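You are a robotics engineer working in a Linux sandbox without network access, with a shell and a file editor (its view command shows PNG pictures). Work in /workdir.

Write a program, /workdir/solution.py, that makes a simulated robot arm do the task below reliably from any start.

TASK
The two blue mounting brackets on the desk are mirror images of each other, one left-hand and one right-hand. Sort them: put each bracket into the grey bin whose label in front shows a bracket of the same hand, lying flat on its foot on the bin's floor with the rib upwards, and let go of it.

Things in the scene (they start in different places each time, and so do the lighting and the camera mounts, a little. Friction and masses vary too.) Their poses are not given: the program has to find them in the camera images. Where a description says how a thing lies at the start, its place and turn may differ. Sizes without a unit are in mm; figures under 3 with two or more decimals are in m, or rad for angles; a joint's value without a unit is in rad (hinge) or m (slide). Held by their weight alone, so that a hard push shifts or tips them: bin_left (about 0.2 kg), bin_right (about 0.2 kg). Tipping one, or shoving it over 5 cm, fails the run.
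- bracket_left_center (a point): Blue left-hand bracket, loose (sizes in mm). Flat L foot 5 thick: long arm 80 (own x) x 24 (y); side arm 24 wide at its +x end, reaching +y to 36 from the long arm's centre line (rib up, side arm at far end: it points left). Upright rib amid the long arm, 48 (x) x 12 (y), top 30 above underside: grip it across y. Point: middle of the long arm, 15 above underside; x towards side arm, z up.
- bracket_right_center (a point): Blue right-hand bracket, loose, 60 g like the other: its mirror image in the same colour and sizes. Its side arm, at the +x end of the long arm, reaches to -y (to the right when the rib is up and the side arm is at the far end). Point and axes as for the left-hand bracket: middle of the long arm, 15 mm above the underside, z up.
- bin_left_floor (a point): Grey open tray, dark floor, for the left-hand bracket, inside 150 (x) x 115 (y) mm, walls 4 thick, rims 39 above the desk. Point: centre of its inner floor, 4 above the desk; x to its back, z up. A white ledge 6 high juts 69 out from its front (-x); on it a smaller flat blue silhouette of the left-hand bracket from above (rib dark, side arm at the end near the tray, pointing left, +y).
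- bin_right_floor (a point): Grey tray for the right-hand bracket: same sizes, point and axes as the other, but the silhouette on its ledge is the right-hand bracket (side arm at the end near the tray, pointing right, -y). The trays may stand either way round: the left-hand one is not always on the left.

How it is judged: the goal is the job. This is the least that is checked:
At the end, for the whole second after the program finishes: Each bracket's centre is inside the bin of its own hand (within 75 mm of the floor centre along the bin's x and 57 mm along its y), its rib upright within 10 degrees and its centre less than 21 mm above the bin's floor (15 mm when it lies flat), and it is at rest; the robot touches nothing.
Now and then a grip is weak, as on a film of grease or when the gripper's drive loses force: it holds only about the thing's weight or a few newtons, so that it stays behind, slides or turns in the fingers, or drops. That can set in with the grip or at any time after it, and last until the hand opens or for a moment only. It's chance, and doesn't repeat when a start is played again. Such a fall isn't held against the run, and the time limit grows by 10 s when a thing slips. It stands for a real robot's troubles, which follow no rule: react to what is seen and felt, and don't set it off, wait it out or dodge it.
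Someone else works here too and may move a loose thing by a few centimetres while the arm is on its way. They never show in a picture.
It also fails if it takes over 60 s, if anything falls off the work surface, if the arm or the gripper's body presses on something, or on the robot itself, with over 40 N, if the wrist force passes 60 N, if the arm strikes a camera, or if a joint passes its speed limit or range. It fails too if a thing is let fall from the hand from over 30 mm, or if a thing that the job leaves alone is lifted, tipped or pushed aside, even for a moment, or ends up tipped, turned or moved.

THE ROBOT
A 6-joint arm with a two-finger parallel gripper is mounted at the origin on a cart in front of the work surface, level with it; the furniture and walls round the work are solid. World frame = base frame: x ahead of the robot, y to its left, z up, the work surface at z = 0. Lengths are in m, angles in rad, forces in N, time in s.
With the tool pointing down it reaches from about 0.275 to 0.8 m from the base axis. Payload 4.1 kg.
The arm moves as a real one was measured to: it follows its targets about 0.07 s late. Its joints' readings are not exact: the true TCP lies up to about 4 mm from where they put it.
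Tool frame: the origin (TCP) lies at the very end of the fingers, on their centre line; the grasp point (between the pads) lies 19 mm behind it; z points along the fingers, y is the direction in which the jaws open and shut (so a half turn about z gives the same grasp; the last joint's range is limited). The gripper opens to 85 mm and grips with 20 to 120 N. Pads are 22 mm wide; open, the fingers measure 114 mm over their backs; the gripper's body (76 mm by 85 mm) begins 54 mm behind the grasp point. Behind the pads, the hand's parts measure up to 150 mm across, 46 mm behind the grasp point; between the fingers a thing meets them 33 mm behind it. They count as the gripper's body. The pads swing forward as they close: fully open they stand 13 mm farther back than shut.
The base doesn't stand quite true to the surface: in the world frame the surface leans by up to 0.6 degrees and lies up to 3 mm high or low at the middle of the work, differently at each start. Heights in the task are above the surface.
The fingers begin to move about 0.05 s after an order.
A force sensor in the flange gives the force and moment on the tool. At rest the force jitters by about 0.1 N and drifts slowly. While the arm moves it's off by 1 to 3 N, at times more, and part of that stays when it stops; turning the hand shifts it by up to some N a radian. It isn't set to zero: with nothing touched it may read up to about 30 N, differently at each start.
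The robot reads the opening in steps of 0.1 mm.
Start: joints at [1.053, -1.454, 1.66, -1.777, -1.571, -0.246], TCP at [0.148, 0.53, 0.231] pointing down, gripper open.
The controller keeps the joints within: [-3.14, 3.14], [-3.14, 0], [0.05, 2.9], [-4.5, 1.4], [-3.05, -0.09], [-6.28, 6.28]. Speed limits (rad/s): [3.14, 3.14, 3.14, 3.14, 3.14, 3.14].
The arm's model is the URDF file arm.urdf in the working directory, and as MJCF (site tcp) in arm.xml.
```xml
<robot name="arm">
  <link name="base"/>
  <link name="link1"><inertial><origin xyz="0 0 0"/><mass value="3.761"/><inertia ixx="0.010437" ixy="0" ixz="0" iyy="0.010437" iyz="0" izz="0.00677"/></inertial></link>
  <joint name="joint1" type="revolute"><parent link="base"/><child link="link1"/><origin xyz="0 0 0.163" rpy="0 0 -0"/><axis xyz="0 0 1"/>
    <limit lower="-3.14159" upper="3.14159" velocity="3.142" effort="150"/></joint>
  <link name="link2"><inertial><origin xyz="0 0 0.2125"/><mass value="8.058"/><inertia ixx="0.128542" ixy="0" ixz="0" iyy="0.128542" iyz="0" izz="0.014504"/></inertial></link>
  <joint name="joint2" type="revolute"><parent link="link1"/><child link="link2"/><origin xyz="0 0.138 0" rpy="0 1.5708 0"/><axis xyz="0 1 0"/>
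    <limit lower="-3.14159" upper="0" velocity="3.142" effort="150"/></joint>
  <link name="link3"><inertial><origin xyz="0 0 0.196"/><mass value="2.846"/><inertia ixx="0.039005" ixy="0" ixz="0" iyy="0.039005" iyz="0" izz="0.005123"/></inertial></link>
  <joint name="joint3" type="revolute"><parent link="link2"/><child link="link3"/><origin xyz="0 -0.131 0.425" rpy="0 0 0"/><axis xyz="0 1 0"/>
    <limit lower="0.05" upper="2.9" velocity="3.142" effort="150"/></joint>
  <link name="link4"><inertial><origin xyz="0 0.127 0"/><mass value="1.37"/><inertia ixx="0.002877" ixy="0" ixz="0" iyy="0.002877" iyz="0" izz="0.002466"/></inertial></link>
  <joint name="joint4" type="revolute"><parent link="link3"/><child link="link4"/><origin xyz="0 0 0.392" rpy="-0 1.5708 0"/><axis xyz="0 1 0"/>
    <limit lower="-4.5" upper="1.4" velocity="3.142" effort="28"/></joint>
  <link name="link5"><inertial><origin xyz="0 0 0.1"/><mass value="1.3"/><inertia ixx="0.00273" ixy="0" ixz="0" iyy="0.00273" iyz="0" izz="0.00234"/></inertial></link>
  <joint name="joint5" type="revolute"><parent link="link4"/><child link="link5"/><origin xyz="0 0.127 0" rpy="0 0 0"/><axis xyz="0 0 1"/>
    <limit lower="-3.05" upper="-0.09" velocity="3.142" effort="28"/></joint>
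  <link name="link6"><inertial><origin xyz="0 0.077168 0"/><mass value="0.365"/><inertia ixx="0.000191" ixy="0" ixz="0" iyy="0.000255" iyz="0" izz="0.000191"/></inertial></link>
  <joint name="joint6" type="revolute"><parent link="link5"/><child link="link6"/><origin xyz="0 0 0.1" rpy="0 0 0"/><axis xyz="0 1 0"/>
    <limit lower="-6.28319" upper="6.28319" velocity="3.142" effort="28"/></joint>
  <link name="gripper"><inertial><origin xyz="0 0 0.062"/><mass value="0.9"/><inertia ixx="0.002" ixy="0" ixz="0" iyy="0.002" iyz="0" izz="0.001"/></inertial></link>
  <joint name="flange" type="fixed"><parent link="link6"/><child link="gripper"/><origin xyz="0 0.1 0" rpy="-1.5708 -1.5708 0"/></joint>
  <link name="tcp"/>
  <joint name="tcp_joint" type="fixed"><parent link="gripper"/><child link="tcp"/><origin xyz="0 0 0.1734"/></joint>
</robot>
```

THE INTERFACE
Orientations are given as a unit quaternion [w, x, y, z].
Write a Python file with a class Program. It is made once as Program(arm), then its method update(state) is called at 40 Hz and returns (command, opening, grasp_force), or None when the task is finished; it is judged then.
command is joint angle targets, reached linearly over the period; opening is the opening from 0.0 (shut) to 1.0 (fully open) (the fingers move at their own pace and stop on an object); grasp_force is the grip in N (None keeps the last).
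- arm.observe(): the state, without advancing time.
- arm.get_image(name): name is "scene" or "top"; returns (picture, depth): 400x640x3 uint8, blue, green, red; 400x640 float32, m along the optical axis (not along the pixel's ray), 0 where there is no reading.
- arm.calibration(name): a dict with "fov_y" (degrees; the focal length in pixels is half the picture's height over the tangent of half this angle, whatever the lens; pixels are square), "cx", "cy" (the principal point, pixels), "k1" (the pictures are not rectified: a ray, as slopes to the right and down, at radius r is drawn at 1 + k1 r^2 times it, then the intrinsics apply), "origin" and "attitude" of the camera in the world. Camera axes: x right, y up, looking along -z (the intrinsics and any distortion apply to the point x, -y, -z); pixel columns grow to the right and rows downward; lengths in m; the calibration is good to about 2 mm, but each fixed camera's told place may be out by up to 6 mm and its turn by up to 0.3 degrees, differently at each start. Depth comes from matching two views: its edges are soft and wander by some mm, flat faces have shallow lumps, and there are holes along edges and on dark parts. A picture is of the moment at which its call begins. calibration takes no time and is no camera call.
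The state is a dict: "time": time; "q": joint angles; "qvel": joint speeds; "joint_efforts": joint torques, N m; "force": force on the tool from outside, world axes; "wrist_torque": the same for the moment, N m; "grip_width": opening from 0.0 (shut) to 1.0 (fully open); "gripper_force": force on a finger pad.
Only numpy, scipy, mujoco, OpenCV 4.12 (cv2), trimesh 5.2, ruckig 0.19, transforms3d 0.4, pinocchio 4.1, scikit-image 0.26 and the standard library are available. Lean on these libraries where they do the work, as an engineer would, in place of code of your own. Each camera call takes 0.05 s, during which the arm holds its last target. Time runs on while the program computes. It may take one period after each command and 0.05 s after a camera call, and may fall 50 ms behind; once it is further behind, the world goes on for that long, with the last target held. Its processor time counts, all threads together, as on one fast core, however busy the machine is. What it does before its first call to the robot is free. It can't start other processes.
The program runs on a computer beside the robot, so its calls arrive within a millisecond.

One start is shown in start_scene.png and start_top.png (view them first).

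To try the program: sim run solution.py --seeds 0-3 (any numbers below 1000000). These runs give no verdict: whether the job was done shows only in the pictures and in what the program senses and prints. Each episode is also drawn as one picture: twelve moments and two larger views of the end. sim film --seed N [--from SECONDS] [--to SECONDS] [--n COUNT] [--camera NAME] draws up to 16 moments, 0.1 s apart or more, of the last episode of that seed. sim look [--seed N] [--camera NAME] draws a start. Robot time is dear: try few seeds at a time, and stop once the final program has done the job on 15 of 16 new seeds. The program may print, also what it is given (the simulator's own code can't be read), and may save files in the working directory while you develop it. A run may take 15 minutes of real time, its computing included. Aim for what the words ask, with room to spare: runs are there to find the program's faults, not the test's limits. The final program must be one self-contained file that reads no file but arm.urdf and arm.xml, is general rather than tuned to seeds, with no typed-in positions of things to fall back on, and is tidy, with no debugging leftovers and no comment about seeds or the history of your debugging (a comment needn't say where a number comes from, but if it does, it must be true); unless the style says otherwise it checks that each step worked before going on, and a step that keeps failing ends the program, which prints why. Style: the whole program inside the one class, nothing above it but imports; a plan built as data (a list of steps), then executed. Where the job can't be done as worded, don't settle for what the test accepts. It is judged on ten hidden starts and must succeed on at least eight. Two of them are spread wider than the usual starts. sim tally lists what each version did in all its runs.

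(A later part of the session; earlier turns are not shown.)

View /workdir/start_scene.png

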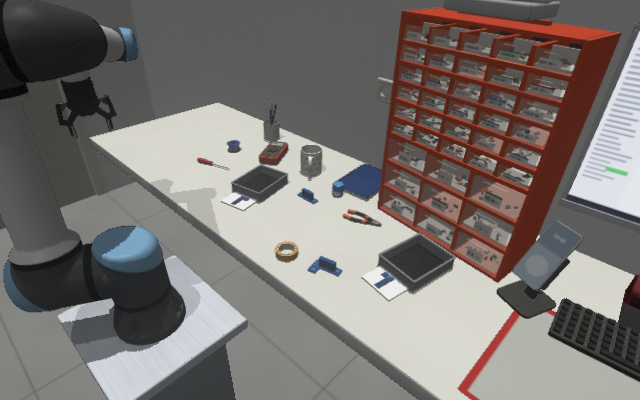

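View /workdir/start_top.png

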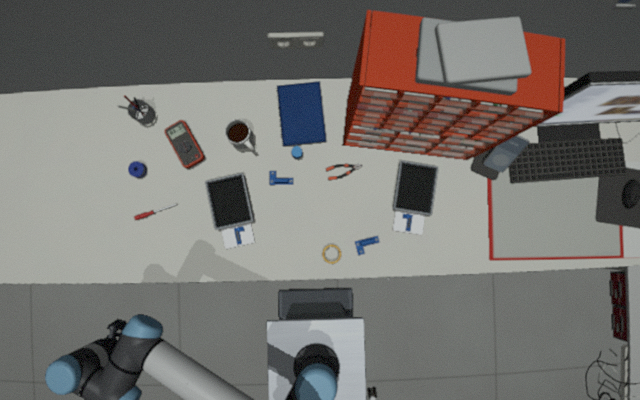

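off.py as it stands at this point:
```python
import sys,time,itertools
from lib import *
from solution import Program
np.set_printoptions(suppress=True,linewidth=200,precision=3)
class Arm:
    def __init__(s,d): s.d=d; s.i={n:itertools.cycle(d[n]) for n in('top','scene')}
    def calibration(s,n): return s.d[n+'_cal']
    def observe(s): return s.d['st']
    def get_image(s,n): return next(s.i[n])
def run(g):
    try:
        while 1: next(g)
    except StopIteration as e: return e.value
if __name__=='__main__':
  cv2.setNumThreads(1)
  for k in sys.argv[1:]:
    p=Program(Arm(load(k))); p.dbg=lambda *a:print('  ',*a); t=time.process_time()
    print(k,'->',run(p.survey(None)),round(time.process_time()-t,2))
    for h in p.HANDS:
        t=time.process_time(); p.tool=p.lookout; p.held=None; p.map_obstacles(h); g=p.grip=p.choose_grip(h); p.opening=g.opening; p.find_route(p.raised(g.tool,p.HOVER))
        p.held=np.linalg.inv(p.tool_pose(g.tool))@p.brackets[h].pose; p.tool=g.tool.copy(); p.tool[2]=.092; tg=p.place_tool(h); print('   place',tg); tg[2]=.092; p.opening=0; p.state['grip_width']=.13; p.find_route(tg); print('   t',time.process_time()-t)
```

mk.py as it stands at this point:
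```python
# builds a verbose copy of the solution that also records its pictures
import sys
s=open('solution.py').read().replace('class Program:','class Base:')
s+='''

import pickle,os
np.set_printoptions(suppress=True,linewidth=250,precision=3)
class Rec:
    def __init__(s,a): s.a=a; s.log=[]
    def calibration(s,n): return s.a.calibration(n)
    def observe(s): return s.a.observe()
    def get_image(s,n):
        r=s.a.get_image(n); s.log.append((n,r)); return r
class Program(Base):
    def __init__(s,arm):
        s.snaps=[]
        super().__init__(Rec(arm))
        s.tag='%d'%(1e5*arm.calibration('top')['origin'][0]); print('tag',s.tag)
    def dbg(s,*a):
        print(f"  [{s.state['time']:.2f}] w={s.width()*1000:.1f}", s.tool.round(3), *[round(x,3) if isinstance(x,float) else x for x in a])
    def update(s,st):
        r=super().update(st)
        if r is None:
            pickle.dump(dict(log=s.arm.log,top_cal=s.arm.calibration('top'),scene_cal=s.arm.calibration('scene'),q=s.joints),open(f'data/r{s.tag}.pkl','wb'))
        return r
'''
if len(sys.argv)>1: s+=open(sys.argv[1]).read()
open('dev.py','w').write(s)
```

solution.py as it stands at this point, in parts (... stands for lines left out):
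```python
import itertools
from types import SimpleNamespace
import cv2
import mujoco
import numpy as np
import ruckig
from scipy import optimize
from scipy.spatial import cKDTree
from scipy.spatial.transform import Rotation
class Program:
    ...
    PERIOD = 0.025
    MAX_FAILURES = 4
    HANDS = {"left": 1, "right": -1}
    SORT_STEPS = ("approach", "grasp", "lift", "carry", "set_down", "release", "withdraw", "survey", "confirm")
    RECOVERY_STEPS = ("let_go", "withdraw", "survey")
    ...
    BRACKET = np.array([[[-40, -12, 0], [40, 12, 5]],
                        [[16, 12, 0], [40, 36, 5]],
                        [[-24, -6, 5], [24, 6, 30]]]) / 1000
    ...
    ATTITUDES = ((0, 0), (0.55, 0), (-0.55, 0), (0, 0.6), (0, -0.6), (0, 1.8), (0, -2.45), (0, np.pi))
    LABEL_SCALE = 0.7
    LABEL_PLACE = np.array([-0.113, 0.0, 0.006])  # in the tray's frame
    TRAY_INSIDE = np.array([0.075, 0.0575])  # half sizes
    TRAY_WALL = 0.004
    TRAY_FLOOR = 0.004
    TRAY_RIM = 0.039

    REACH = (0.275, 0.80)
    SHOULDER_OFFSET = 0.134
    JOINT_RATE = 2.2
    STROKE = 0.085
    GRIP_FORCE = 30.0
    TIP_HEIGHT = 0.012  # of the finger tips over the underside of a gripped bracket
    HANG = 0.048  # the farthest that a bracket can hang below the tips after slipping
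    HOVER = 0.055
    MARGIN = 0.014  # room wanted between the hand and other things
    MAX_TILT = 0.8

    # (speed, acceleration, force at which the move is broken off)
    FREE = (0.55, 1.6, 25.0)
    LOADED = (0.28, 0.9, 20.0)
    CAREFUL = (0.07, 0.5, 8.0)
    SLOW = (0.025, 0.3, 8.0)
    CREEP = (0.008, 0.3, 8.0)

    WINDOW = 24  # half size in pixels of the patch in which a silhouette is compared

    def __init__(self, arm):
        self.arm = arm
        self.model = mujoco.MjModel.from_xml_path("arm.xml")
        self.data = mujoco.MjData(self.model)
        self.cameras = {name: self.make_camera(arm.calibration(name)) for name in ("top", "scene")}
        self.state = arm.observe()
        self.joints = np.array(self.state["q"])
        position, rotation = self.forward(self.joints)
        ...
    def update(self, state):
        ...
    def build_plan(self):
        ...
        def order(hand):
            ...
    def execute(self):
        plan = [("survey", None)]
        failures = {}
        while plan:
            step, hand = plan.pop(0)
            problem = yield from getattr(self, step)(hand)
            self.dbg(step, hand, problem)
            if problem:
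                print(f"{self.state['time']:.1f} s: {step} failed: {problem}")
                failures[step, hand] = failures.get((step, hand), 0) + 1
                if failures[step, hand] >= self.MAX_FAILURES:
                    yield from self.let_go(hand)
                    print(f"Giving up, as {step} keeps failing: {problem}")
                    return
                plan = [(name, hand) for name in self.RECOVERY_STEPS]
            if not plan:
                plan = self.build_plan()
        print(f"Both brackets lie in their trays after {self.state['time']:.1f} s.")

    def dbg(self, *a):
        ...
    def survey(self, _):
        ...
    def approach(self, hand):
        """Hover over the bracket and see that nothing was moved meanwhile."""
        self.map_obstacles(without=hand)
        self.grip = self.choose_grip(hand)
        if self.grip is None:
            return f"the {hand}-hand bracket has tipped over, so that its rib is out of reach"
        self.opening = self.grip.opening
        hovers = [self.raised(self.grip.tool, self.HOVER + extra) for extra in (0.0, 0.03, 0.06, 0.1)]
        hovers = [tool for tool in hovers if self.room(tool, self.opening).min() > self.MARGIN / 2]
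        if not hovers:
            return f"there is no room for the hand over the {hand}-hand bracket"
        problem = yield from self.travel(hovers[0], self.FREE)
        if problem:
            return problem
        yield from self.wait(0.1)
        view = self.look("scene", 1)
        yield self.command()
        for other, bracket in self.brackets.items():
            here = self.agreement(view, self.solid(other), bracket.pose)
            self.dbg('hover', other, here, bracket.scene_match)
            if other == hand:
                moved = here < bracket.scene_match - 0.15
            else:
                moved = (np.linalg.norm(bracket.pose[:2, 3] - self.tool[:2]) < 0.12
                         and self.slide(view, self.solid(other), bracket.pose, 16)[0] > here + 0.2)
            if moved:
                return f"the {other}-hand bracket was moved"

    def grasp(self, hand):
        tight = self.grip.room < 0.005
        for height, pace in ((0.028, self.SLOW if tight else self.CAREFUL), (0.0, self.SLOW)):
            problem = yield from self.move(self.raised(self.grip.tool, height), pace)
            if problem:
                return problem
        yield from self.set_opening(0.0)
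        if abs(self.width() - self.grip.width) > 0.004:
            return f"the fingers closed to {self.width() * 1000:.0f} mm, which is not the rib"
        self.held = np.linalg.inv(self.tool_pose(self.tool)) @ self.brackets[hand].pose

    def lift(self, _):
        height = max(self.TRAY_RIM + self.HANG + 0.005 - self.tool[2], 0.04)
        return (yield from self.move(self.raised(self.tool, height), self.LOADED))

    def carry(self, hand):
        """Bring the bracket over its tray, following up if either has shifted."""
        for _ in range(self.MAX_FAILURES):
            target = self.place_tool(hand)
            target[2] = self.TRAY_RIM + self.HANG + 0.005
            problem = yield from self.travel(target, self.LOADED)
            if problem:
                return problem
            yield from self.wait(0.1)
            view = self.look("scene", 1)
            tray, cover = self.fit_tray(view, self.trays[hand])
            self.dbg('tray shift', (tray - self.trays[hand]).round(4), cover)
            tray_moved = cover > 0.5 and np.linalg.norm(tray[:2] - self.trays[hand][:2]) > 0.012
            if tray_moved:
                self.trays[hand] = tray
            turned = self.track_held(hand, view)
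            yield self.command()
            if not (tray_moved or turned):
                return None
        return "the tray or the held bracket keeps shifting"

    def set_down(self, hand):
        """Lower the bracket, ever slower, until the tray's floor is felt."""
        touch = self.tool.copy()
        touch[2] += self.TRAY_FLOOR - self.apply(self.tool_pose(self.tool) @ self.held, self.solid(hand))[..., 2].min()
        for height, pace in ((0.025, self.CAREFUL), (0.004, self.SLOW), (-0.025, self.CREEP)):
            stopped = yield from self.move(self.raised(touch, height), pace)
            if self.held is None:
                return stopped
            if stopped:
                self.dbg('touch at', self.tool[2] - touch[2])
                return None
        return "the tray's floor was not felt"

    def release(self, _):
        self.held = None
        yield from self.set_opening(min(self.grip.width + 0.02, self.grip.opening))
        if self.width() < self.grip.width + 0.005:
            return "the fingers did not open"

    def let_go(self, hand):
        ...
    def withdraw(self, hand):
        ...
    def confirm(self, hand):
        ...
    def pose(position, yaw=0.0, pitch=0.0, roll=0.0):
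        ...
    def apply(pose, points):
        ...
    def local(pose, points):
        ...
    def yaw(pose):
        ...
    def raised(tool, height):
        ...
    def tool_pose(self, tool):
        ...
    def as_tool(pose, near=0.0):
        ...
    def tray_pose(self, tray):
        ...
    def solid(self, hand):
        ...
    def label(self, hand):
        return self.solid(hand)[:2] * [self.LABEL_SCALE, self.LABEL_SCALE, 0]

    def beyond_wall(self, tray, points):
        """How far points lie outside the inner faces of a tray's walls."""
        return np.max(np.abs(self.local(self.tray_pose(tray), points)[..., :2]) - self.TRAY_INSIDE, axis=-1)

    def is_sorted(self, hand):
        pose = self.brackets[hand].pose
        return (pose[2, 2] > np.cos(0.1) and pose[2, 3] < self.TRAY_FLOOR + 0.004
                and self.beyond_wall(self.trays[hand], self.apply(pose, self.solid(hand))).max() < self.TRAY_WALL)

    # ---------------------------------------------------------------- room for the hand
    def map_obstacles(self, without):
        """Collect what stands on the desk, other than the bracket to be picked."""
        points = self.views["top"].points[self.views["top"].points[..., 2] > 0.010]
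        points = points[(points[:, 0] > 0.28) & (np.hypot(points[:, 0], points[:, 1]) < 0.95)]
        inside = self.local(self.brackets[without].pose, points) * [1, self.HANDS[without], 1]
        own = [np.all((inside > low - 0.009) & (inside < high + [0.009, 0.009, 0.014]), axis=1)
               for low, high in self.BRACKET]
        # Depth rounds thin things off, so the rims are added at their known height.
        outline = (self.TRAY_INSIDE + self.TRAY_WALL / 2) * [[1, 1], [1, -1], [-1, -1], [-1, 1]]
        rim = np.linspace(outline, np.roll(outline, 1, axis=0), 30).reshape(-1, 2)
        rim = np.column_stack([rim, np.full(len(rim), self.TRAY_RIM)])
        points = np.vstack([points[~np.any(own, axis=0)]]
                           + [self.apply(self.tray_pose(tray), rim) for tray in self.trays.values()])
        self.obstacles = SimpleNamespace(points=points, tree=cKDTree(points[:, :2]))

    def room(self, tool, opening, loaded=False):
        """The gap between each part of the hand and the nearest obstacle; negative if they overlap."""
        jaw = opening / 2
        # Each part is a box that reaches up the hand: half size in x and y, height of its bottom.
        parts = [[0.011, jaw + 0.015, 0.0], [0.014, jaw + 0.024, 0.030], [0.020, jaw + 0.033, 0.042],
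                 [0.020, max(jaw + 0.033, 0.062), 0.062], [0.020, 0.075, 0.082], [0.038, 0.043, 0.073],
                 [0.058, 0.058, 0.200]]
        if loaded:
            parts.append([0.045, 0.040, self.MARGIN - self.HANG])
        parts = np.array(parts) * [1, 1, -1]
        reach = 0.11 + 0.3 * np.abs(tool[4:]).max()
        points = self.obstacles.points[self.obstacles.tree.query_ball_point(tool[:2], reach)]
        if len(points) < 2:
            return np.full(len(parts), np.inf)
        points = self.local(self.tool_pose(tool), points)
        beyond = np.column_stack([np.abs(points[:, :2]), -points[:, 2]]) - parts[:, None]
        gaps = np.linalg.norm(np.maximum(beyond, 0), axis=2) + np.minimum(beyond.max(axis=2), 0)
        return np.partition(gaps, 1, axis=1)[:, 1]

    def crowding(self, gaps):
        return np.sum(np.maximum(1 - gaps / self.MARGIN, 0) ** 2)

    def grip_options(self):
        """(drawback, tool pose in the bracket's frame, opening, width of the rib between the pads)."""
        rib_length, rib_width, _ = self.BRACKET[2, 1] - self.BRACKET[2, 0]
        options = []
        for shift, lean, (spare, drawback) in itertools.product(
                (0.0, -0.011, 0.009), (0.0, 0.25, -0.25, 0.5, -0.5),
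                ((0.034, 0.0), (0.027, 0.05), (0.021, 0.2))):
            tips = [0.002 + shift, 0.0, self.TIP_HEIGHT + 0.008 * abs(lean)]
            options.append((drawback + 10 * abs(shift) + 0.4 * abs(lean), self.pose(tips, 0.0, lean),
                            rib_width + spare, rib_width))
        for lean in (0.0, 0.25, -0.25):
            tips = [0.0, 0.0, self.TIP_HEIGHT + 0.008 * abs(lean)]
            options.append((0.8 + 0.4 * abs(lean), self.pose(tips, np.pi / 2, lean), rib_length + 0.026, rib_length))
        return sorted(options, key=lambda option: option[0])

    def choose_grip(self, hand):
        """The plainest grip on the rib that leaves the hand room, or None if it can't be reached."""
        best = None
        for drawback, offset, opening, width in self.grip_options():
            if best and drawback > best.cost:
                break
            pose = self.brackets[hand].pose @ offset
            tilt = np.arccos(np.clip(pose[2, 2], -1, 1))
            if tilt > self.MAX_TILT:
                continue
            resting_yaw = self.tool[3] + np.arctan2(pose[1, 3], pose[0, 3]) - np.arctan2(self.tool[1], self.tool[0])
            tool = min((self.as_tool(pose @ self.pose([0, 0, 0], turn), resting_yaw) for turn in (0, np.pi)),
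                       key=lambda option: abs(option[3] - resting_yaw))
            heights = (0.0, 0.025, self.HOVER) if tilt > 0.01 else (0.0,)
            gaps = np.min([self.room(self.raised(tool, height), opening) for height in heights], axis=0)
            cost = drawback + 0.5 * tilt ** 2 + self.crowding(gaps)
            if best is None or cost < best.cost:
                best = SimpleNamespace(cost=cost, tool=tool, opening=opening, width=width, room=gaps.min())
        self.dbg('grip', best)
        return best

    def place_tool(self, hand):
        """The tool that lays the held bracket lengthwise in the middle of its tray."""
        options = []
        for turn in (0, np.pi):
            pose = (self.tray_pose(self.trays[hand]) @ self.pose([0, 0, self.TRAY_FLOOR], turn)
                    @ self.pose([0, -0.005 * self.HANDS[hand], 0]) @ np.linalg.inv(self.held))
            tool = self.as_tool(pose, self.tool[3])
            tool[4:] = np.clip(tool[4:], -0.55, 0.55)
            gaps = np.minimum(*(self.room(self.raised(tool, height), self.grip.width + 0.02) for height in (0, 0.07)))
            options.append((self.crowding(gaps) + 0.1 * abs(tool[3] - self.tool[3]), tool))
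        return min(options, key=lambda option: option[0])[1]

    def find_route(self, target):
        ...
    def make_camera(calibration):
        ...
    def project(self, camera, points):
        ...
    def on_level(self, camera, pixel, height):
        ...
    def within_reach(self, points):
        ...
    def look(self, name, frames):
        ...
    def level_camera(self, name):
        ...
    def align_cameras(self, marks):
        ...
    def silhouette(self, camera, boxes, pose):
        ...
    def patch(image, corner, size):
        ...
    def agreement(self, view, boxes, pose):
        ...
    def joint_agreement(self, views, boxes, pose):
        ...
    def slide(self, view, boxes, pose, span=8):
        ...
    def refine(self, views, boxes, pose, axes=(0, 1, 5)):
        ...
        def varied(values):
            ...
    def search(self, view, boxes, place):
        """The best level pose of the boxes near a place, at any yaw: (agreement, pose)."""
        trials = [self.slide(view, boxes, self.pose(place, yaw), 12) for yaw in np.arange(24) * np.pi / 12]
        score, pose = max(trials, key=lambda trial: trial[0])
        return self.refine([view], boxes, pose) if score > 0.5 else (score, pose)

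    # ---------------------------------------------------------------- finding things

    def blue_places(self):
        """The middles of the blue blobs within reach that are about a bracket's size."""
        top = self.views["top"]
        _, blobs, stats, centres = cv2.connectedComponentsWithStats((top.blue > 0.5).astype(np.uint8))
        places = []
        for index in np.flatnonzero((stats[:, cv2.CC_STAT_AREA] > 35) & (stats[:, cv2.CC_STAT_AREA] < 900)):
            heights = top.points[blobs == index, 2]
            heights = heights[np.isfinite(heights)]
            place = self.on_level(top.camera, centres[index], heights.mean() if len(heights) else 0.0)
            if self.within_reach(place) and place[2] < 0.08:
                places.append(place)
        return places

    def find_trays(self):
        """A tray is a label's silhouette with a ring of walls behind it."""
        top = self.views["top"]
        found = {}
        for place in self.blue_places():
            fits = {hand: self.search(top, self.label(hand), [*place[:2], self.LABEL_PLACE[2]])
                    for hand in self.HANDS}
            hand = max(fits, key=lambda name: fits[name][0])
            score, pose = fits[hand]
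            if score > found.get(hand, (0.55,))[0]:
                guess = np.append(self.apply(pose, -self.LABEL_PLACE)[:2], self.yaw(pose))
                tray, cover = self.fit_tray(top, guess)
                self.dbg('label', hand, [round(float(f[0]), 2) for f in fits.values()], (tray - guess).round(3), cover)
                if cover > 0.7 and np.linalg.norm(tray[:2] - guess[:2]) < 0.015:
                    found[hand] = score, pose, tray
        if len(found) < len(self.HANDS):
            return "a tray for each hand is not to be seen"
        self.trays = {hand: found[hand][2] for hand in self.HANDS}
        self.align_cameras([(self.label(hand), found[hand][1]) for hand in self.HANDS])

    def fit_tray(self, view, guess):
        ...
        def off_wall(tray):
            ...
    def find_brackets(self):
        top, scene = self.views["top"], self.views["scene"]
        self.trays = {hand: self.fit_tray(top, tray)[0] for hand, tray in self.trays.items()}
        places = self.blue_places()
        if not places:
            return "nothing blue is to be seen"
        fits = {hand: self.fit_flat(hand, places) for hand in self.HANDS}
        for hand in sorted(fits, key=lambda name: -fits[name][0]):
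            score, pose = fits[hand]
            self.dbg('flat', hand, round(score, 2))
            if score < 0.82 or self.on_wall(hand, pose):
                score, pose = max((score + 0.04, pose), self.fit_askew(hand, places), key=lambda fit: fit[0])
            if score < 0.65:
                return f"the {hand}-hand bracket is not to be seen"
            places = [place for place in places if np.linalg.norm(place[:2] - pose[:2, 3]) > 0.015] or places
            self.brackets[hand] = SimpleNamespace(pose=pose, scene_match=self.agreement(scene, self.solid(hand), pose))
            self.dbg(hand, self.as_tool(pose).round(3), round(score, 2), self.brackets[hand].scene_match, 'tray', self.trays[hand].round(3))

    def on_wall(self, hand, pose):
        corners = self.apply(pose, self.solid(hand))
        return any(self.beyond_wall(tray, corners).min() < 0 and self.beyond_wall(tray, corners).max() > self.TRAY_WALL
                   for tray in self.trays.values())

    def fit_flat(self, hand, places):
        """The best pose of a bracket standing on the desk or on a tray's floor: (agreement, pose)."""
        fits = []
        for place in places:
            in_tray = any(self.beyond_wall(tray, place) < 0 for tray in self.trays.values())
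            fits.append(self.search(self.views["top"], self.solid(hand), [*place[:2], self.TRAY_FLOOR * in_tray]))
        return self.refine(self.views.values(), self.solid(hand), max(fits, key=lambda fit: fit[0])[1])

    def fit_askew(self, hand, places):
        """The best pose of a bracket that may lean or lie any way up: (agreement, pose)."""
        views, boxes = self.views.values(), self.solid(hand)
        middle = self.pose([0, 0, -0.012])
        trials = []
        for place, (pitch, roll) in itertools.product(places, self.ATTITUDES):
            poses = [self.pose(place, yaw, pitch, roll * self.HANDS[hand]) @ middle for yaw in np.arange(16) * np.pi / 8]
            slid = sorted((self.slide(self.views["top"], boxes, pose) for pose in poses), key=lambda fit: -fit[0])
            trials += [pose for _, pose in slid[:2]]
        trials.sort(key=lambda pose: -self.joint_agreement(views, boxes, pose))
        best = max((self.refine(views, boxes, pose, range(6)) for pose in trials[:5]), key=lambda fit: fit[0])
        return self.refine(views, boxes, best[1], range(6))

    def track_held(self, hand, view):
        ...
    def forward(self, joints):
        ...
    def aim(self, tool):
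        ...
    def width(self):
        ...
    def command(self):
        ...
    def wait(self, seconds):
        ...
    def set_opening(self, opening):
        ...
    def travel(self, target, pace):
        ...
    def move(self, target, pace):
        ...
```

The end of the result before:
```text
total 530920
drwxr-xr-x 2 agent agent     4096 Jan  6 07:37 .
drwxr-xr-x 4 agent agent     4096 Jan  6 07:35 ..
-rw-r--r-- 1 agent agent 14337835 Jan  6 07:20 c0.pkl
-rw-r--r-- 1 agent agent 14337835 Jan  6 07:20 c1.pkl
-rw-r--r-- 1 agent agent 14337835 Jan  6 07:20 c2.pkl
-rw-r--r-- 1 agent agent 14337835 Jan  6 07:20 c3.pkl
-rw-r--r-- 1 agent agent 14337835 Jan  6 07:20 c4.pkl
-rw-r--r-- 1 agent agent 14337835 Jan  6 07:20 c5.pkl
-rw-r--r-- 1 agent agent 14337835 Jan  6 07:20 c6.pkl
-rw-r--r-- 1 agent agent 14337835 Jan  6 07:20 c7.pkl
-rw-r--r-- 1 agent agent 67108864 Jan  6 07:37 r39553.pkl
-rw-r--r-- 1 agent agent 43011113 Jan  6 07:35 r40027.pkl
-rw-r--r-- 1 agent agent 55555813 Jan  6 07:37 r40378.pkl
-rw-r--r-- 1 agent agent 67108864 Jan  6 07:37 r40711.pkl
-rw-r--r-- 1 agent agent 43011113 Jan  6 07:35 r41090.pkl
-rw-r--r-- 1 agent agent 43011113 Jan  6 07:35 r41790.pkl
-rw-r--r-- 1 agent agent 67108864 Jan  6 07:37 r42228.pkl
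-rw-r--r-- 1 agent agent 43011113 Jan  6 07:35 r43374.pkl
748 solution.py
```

```bash
cd /workdir; python - <<'E'
s=open('solution.py').read()
def rep(a,b):
    global s
    assert s.count(a)==1,a
    s=s.replace(a,b)
def between(a,b,new):
    global s
    i=s.index(a); j=s.index(b,i); s=s[:i]+new+s[j:]
rep('''    JOINT_RATE = 2.2
''','''    JOINT_RATE = 2.0
''')
rep('''    HOVER = 0.055
''','''    CARRY_HEIGHT = TRAY_RIM + HANG + 0.005
    HOVER = 0.055
''')
rep("    MAX_TILT = 0.8\n","    PICK_TILT = 0.8  # the most that the hand leans\n    PLACE_TILT = 0.62\n")
rep("self.MAX_TILT","self.PICK_TILT")
rep("np.clip(tool[4:], -0.55, 0.55)","np.clip(tool[4:], -self.PLACE_TILT, self.PLACE_TILT)")
rep('''                plan = [(name, hand) for name in self.RECOVERY_STEPS]
''','''                steps = self.RECOVERY_STEPS if self.held is None else self.SORT_STEPS[self.SORT_STEPS.index("lift"):]
                plan = [(name, hand) for name in steps]
''')
rep('''bracket has tipped over, so that its rib is out of reach"''','''bracket lies upside down, which leaves no grip to right it by"''')
between('''        for other, bracket in self.brackets.items():
            here''','''    def grasp''','''        for other, bracket in self.brackets.items():
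            if np.linalg.norm(bracket.pose[:2, 3] - self.tool[:2]) < 0.12 and self.was_moved(other, view):
                return f"the {other}-hand bracket was moved"
        yield self.command()

''')
rep('''        view = self.look("scene", 1)
        yield self.command()
        for other''','''        view = self.look("scene", 1)
        for other''')
rep(''' mm, which is not the rib"''',''' mm instead of {self.grip.width * 1000:.0f} mm"''')
between("        height = max(self.TRAY_RIM + self.HANG","\n    def carry",'''        return (yield from self.move(self.raised(self.tool, max(self.CARRY_HEIGHT - self.tool[2], 0)), self.LOADED))
''')
rep("target[2] = self.TRAY_RIM + self.HANG + 0.005","target[2] = self.CARRY_HEIGHT")
between("        for height, pace in ((0.025, self.CAREFUL)","    def release",'''        for height, pace in ((0.025, self.CAREFUL), (0.004, self.SLOW), (-0.025, self.CREEP)):
            stopped = yield from self.move(self.raised(touch, height), pace)
            if self.held is None:
                return stopped
        self.dbg('touch at', self.tool[2] - touch[2])
        if not stopped:
            return "the tray's floor was not felt"
        if self.tool[2] - touch[2] > 0.028:
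            return "the bracket met something well above the tray's floor"

''')
rep('''        self.obstacles = SimpleNamespace(points=points, tree=cKDTree(points[:, :2]))
''','''        self.obstacles = SimpleNamespace(points=points, plan=cKDTree(points[:, :2]), space=cKDTree(points))
''')
between("        reach = 0.11 + 0.3","    def crowding",'''        pose = self.tool_pose(tool)
        nearby = self.obstacles.plan.query_ball_point(tool[:2], 0.11 + 0.3 * np.abs(tool[4:]).max())
        gaps = np.full(len(parts), np.inf)
        if len(nearby) > 1:
            points = self.local(pose, self.obstacles.points[nearby])
            beyond = np.column_stack([np.abs(points[:, :2]), -points[:, 2]]) - parts[:, None]
            gaps = np.linalg.norm(np.maximum(beyond, 0), axis=2) + np.minimum(beyond.max(axis=2), 0)
            gaps = np.partition(gaps, 1, axis=1)[:, 1]  # a single stray point doesn't count
        return np.append(gaps, self.wrist_room(pose))

    def wrist_room(self, pose):
        """The gap round the wrist's housings, taken as balls, and to the limits of the arm's reach."""
        wrist = self.apply(pose, np.array([0, 0, self.WRIST_HEIGHT]))
        radius = np.hypot(*wrist[:2])
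        heading = np.arctan2(wrist[1], wrist[0]) - np.arcsin(min(self.SHOULDER_OFFSET / radius, 1))
        leftwards = np.array([-np.sin(heading), np.cos(heading), 0])
        outwards = np.cross(leftwards, pose[:3, 2])
        balls = wrist - 0.1 * outwards / np.linalg.norm(outwards) - np.outer([0.0, 0.07, 0.14], leftwards)
        gap = self.obstacles.space.query(balls, 2, distance_upper_bound=0.1)[0][:, 1].min() - 0.06
        return min(gap, radius - self.REACH[0] + self.MARGIN, self.REACH[1] + self.MARGIN - radius)

''')
rep("    SHOULDER_OFFSET = 0.134\n","    SHOULDER_OFFSET = 0.134\n    WRIST_HEIGHT = 0.2734  # from the finger tips to the wrist's centre\n")
rep('''    def grip_options(self):
        """(drawback, tool pose in the bracket's frame, opening, width of the rib between the pads)."""
''','''    def grip_options(self, hand):
        """(drawback, tool pose in the bracket's frame, opening, width between the pads), best first."""
''')
rep('''        return sorted(options, key=lambda option: option[0])
''','''        # A bracket on its side is taken by the side arm, which then sticks up, and rolled onto its foot.
        (near, _, _), (far, _, _) = self.BRACKET[1]
        side = self.HANDS[hand]
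        for lean, drawback in ((0.38, 0.5), (0.22, 1.5)):
            pose = self.pose([(near + far) / 2, 0.022 * side, 0.001], 0.0, 0.0, (lean - np.pi / 2) * side)
            options.append((drawback, pose @ self.pose([0, 0, 0], np.pi / 2), far - near + 0.026, far - near))
        return sorted(options, key=lambda option: option[0])
''')
rep("self.grip_options():","self.grip_options(hand):")
rep('''The plainest grip on the rib that leaves the hand room, or None if it can't be reached.''','''The plainest grip that leaves the hand room, or None if none can be reached.''')
between("    def blue_places","    def find_trays",'''    def blue_places(self, known=()):
        """The middles of blue things of a bracket's size, apart from known ones given as (boxes, pose)."""
        top = self.views["top"]
        unexplained = np.ones(top.blue.shape, bool)
        for boxes, pose in known:
            _, weight, corner = self.silhouette(top.camera, boxes, pose)
            columns, rows = np.clip(np.argwhere(weight.T > 0) + corner, 0, [639, 399]).T
            unexplained[rows, columns] = False
        blue, heights = (top.blue > 0.5) & unexplained, np.nan_to_num(top.points[..., 2])
        places = []
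        # The tall parts are taken too, as they stay apart where blue things touch.
        for mask, least in ((blue, 35), (blue & (heights > 0.019), 15)):
            _, blobs, stats, centres = cv2.connectedComponentsWithStats(mask.astype(np.uint8))
            for index in np.flatnonzero((stats[:, cv2.CC_STAT_AREA] > least) & (stats[:, cv2.CC_STAT_AREA] < 900)):
                place = self.on_level(top.camera, centres[index], heights[blobs == index].mean())
                if (self.within_reach(place) and place[2] < 0.08
                        and all(np.linalg.norm(place[:2] - other[:2]) > 0.018 for other in places)):
                    places.append(place)
        return places

''')
between("        places = self.blue_places()\n        if not places","    def on_wall",'''        known = [(self.label(hand), self.tray_pose(tray) @ self.pose(self.LABEL_PLACE))
                 for hand, tray in self.trays.items()]
        places = self.blue_places(known)
        fits = {hand: self.fit_flat(hand, places) for hand in self.HANDS}
        # The clearer bracket is settled first, so that the other can't be taken for it.
        for hand in sorted(fits, key=lambda name: -fits[name][0]):
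            score, pose = fits[hand]
            self.dbg('flat', hand, round(score, 2))
            if score < self.CLEAR_MATCH or self.on_wall(hand, pose):
                places = self.blue_places(known)
                score, pose = self.fit_flat(hand, places)
                if places:
                    score, pose = max((score + 0.04, pose), self.fit_askew(hand, places), key=lambda fit: fit[0])
            if score < self.LEAST_MATCH:
                return f"the {hand}-hand bracket is not to be seen"
            known.append((self.solid(hand), pose))
            self.brackets[hand] = SimpleNamespace(pose=pose, scene_match=self.agreement(scene, self.solid(hand), pose))
            self.dbg(hand, self.as_tool(pose).round(3), round(score, 2), self.brackets[hand].scene_match, 'tray', self.trays[hand].round(3))

    def was_moved(self, hand, view):
        """Whether the scene camera shows the bracket somewhere else than at the last survey."""
        bracket, boxes = self.brackets[hand], self.solid(hand)
        here = self.agreement(view, boxes, bracket.pose)
        self.dbg('hover', hand, here, bracket.scene_match)
        if here > bracket.scene_match - 0.1:
            return False
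        score, pose = self.refine([view], boxes, self.slide(view, boxes, bracket.pose, 16)[1])
        return here < 0.3 or (score > here + 0.08 and np.linalg.norm((pose - bracket.pose)[:3, 3]) > 0.006)

''')
rep('''        return self.refine(self.views.values(), self.solid(hand), max(fits, key=lambda fit: fit[0])[1])
''','''        if not fits:
            return 0.0, None
        return self.refine(self.views.values(), self.solid(hand), max(fits, key=lambda fit: fit[0])[1])
''')
rep('''        return self.refine(views, boxes, best[1], range(6))
''','''        score, pose = self.refine(views, boxes, best[1], range(6))
        # Its height is known better from what it rests on than from the silhouettes.
        gap = self.apply(pose, boxes)[..., 2].min() - self.floor_under(pose[:3, 3])
        return score, (self.pose([0, 0, -gap]) @ pose if gap < 0.005 else pose)
''')
between("        fits = []\n        for place in places:\n            in_tray","        if not fits",'''        fits = [self.search(self.views["top"], self.solid(hand), [*place[:2], self.floor_under(place)])
                for place in places]
''')
rep('''    def is_sorted''','''    def floor_under(self, point):
        return self.TRAY_FLOOR * any(self.beyond_wall(tray, point) < 0 for tray in self.trays.values())

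    def is_sorted''')
rep('''in which a silhouette is compared
''','''in which a silhouette is compared
    CLEAR_MATCH = 0.82
    LEAST_MATCH = 0.62
''')
open('solution.py','w').write(s)
E
sed -i "s/log=s.arm.log,/log=s.arm.log[:34],/" mk.py; rm data/r39553.pkl data/r40711.pkl data/r42228.pkl
OMP_NUM_THREADS=1 python off.py 0 1 2 3 4 5 6 7 | grep -v -e flat -e label -e route -e place| cut -c1-200
cat > t2.py <<'E'
from off import *
st=load(0)['st']
class R:
    def __init__(s,d): s.d=d; s.l=list(d['log'])
    def calibration(s,n): return s.d[n+'_cal']
    def observe(s): return st
    def get_image(s,n):
        m,r=s.l.pop(0); assert m==n; return r
if __name__=='__main__':
 g=np.random.default_rng(0)
 for f in ('40027','41090','41790','43374'):
  p=Program(R(pickle.load(open(f'data/r{f}.pkl','rb')))); run(p.survey(None))
  for i in range(2):
    p.look('scene',1); v=p.look('scene',1)
    for h,t in p.trays.items():
        e=[]
        for k in range(12):
            a=g.uniform(0,6.3); r,c=p.fit_tray(v,t+[.035*np.cos(a),.035*np.sin(a),g.normal()*.1]); e.append(np.linalg.norm((r-t)[:2]))
        print(f,h,np.sort(np.array(e)*1000).round(0))
    run(p.survey(None))
E
python t2.py
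```

```text
   align 2 [-0.004  0.001  0.   ]
   right [ 0.559 -0.088  0.    -3.123  0.     0.   ] 0.91 0.8921971246600151 tray [ 0.569 -0.323 -0.182]
   left [ 0.582  0.081  0.    -0.333  0.     0.   ] 0.9 0.9068601876497269 tray [ 0.525  0.372 -0.182]
0 -> None 0.99
   grip namespace(cost=np.float64(0.0), tool=array([ 0.584,  0.081,  0.012, -0.333,  0.   ,  0.   ]), opening=np.float64(0.046), width=np.float64(0.012), room=np.float64(0.05662378002175654))
   t 0.05922291299999993
   grip namespace(cost=np.float64(0.0), tool=array([ 0.557, -0.088,  0.012,  0.018,  0.   ,  0.   ]), opening=np.float64(0.046), width=np.float64(0.012), room=np.float64(0.0957924851718202))
   t 0.05904742500000015
   align 2 [0.001 0.005 0.   ]
   left [ 0.482 -0.011  0.    -0.31   0.     0.   ] 0.93 0.8908823952078819 tray [ 0.504 -0.203  0.034]
   right [ 0.663  0.184 -0.    -1.475  0.     0.   ] 0.92 0.8893689885735512 tray [ 0.462  0.312 -0.142]
1 -> None 0.97
   grip namespace(cost=np.float64(0.0), tool=array([ 0.484, -0.011,  0.012, -0.31 ,  0.   ,  0.   ]), opening=np.float64(0.046), width=np.float64(0.012), room=np.float64(0.07762146427172542))
   t 0.06022626599999992
   grip namespace(cost=np.float64(0.6327922231673819), tool=array([ 0.664,  0.173,  0.016,  1.667, -0.5  ,  0.   ]), opening=np.float64(0.039), width=np.float64(0.012), room=np.float64(0.0095436238386
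   t 0.38463850200000005
   align 2 [-0.002 -0.001  0.   ]
   left [0.483 0.036 0.    2.702 0.    0.   ] 0.95 0.9443290308117867 tray [ 0.493  0.304 -0.189]
   right [0.482 0.125 0.    2.626 0.    0.   ] 0.95 0.9484056085348129 tray [ 0.523 -0.168  0.074]
2 -> None 0.91
   grip namespace(cost=np.float64(0.0), tool=array([ 0.482,  0.037,  0.012, -0.439,  0.   ,  0.   ]), opening=np.float64(0.046), width=np.float64(0.012), room=np.float64(0.0330407368725322))
   t 0.061677593999999836
   grip namespace(cost=np.float64(0.0), tool=array([ 0.48 ,  0.126,  0.012, -0.515,  0.   ,  0.   ]), opening=np.float64(0.046), width=np.float64(0.012), room=np.float64(0.038051220844393316))
   t 0.0625360800000001
   align 2 [ 0.003 -0.004  0.   ]
   left [ 0.598 -0.033  0.    -1.152  0.     0.   ] 0.94 0.9276044890284538 tray [ 0.544 -0.232  0.176]
   right [ 0.423 -0.119  0.    -2.719  0.     0.   ] 0.92 0.9080899879336357 tray [ 0.461  0.263 -0.051]
3 -> None 0.85
   grip namespace(cost=np.float64(0.0), tool=array([ 0.599, -0.035,  0.012, -1.152,  0.   ,  0.   ]), opening=np.float64(0.046), width=np.float64(0.012), room=np.float64(0.038340292131159456))
   t 0.054932608999999744
   grip namespace(cost=np.float64(0.0), tool=array([ 0.421, -0.12 ,  0.012,  0.422,  0.   ,  0.   ]), opening=np.float64(0.046), width=np.float64(0.012), room=np.float64(0.024873004442776018))
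   t 0.05577125599999988
   align 2 [0.001 0.001 0.   ]
   left [ 0.563 -0.113  0.    -0.675  0.     0.   ] 0.92 0.8865752965211868 tray [ 0.566 -0.338 -0.078]
   right [ 0.554  0.061  0.    -0.55   0.     0.   ] 0.9 0.8663100153207779 tray [ 0.539  0.321 -0.205]
4 -> None 0.79
   grip namespace(cost=np.float64(0.0), tool=array([ 0.565, -0.114,  0.012, -0.675,  0.   ,  0.   ]), opening=np.float64(0.046), width=np.float64(0.012), room=np.float64(0.048420445711838976))
   t 0.0498783119999997
   grip namespace(cost=np.float64(0.0), tool=array([ 0.556,  0.06 ,  0.012, -0.55 ,  0.   ,  0.   ]), opening=np.float64(0.046), width=np.float64(0.012), room=np.float64(0.07955501728917501))
   t 0.04806357899999991
   align 2 [0.001 0.003 0.   ]
   right [ 0.527 -0.026  0.    -2.417  0.     0.   ] 0.92 0.8786240592598915 tray [ 0.506 -0.201 -0.087]
   left [ 0.565  0.195  0.    -2.972  0.     0.   ] 0.91 0.8997415974736214 tray [ 0.458  0.375 -0.062]
5 -> None 0.85
   grip namespace(cost=np.float64(0.0), tool=array([0.563, 0.194, 0.012, 0.17 , 0.   , 0.   ]), opening=np.float64(0.046), width=np.float64(0.012), room=np.float64(0.21839531215934227))
   t 0.051358480000000206
   grip namespace(cost=np.float64(0.0), tool=array([ 0.526, -0.027,  0.012,  0.725,  0.   ,  0.   ]), opening=np.float64(0.046), width=np.float64(0.012), room=np.float64(0.2655503127799125))
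   t 0.05024923099999956
   align 2 [ 0.001 -0.     0.   ]
   left [ 0.598  0.042  0.    -0.446  0.     0.   ] 0.92 0.9025703147053719 tray [ 0.508  0.223 -0.166]
   right [ 0.515 -0.164  0.     3.016  0.     0.   ] 0.92 0.9035383239388466 tray [ 0.486 -0.342 -0.131]
6 -> None 0.96
   grip namespace(cost=np.float64(0.0), tool=array([ 0.6  ,  0.042,  0.012, -0.446,  0.   ,  0.   ]), opening=np.float64(0.046), width=np.float64(0.012), room=np.float64(0.054307979476172996))
   t 0.059930011000000505
   grip namespace(cost=np.float64(0.0), tool=array([ 0.513, -0.163,  0.012, -0.125,  0.   ,  0.   ]), opening=np.float64(0.046), width=np.float64(0.012), room=np.float64(0.27552563987669465))
   t 0.062842603
   align 2 [-0.002  0.001  0.   ]
   left [ 0.427 -0.209  0.    -1.597  0.     0.   ] 0.92 0.8769951984286308 tray [ 0.561 -0.375 -0.106]
   right [ 0.613 -0.024  0.     2.871  0.     0.   ] 0.92 0.8807860165834427 tray [0.526 0.415 0.133]
7 -> None 0.96
   grip namespace(cost=np.float64(0.0), tool=array([ 0.427, -0.211,  0.012, -1.597,  0.   ,  0.   ]), opening=np.float64(0.046), width=np.float64(0.012), room=np.float64(0.21575141710491513))
   t 0.06796783599999934
   grip namespace(cost=np.float64(0.0), tool=array([ 0.611, -0.023,  0.012, -0.271,  0.   ,  0.   ]), opening=np.float64(0.046), width=np.float64(0.012), room=np.float64(0.07343296760926363))
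   t 0.04563094300000081
40027 left [ 1.  1.  1.  2.  2.  2.  2.  2.  2. 47. 47. 47.]
40027 right [4. 4. 4. 4. 4. 4. 4. 4. 4. 4. 4. 4.]
40027 left [2. 2. 2. 2. 2. 2. 2. 2. 2. 2. 2. 2.]
40027 right [3. 3. 3. 3. 3. 4. 4. 4. 4. 4. 4. 4.]
41090 left [3. 3. 3. 3. 3. 3. 3. 3. 3. 3. 3. 3.]
41090 right [5. 5. 5. 6. 6. 6. 6. 6. 6. 6. 6. 6.]
41090 left [4. 4. 4. 4. 4. 4. 4. 4. 4. 4. 4. 4.]
41090 right [4. 4. 4. 4. 4. 4. 4. 4. 4. 4. 4. 4.]
41790 left [5. 5. 5. 5. 5. 5. 5. 5. 5. 5. 5. 5.]
41790 right [2. 2. 2. 2. 2. 2. 2. 2. 2. 2. 2. 2.]
41790 left [5. 5. 5. 5. 5. 5. 5. 5. 5. 5. 5. 5.]
41790 right [2. 2. 2. 2. 2. 2. 2. 2. 2. 2. 2. 2.]
43374 left [3. 3. 3. 3. 3. 3. 3. 3. 3. 3. 3. 3.]
43374 right [1. 1. 1. 1. 1. 1. 1. 1. 2. 2. 2. 2.]
43374 left [3. 3. 3. 3. 3. 3. 3. 3. 3. 3. 3. 3.]
43374 right [1. 1. 1. 1. 1. 1. 1. 1. 1. 1. 1. 1.]
```

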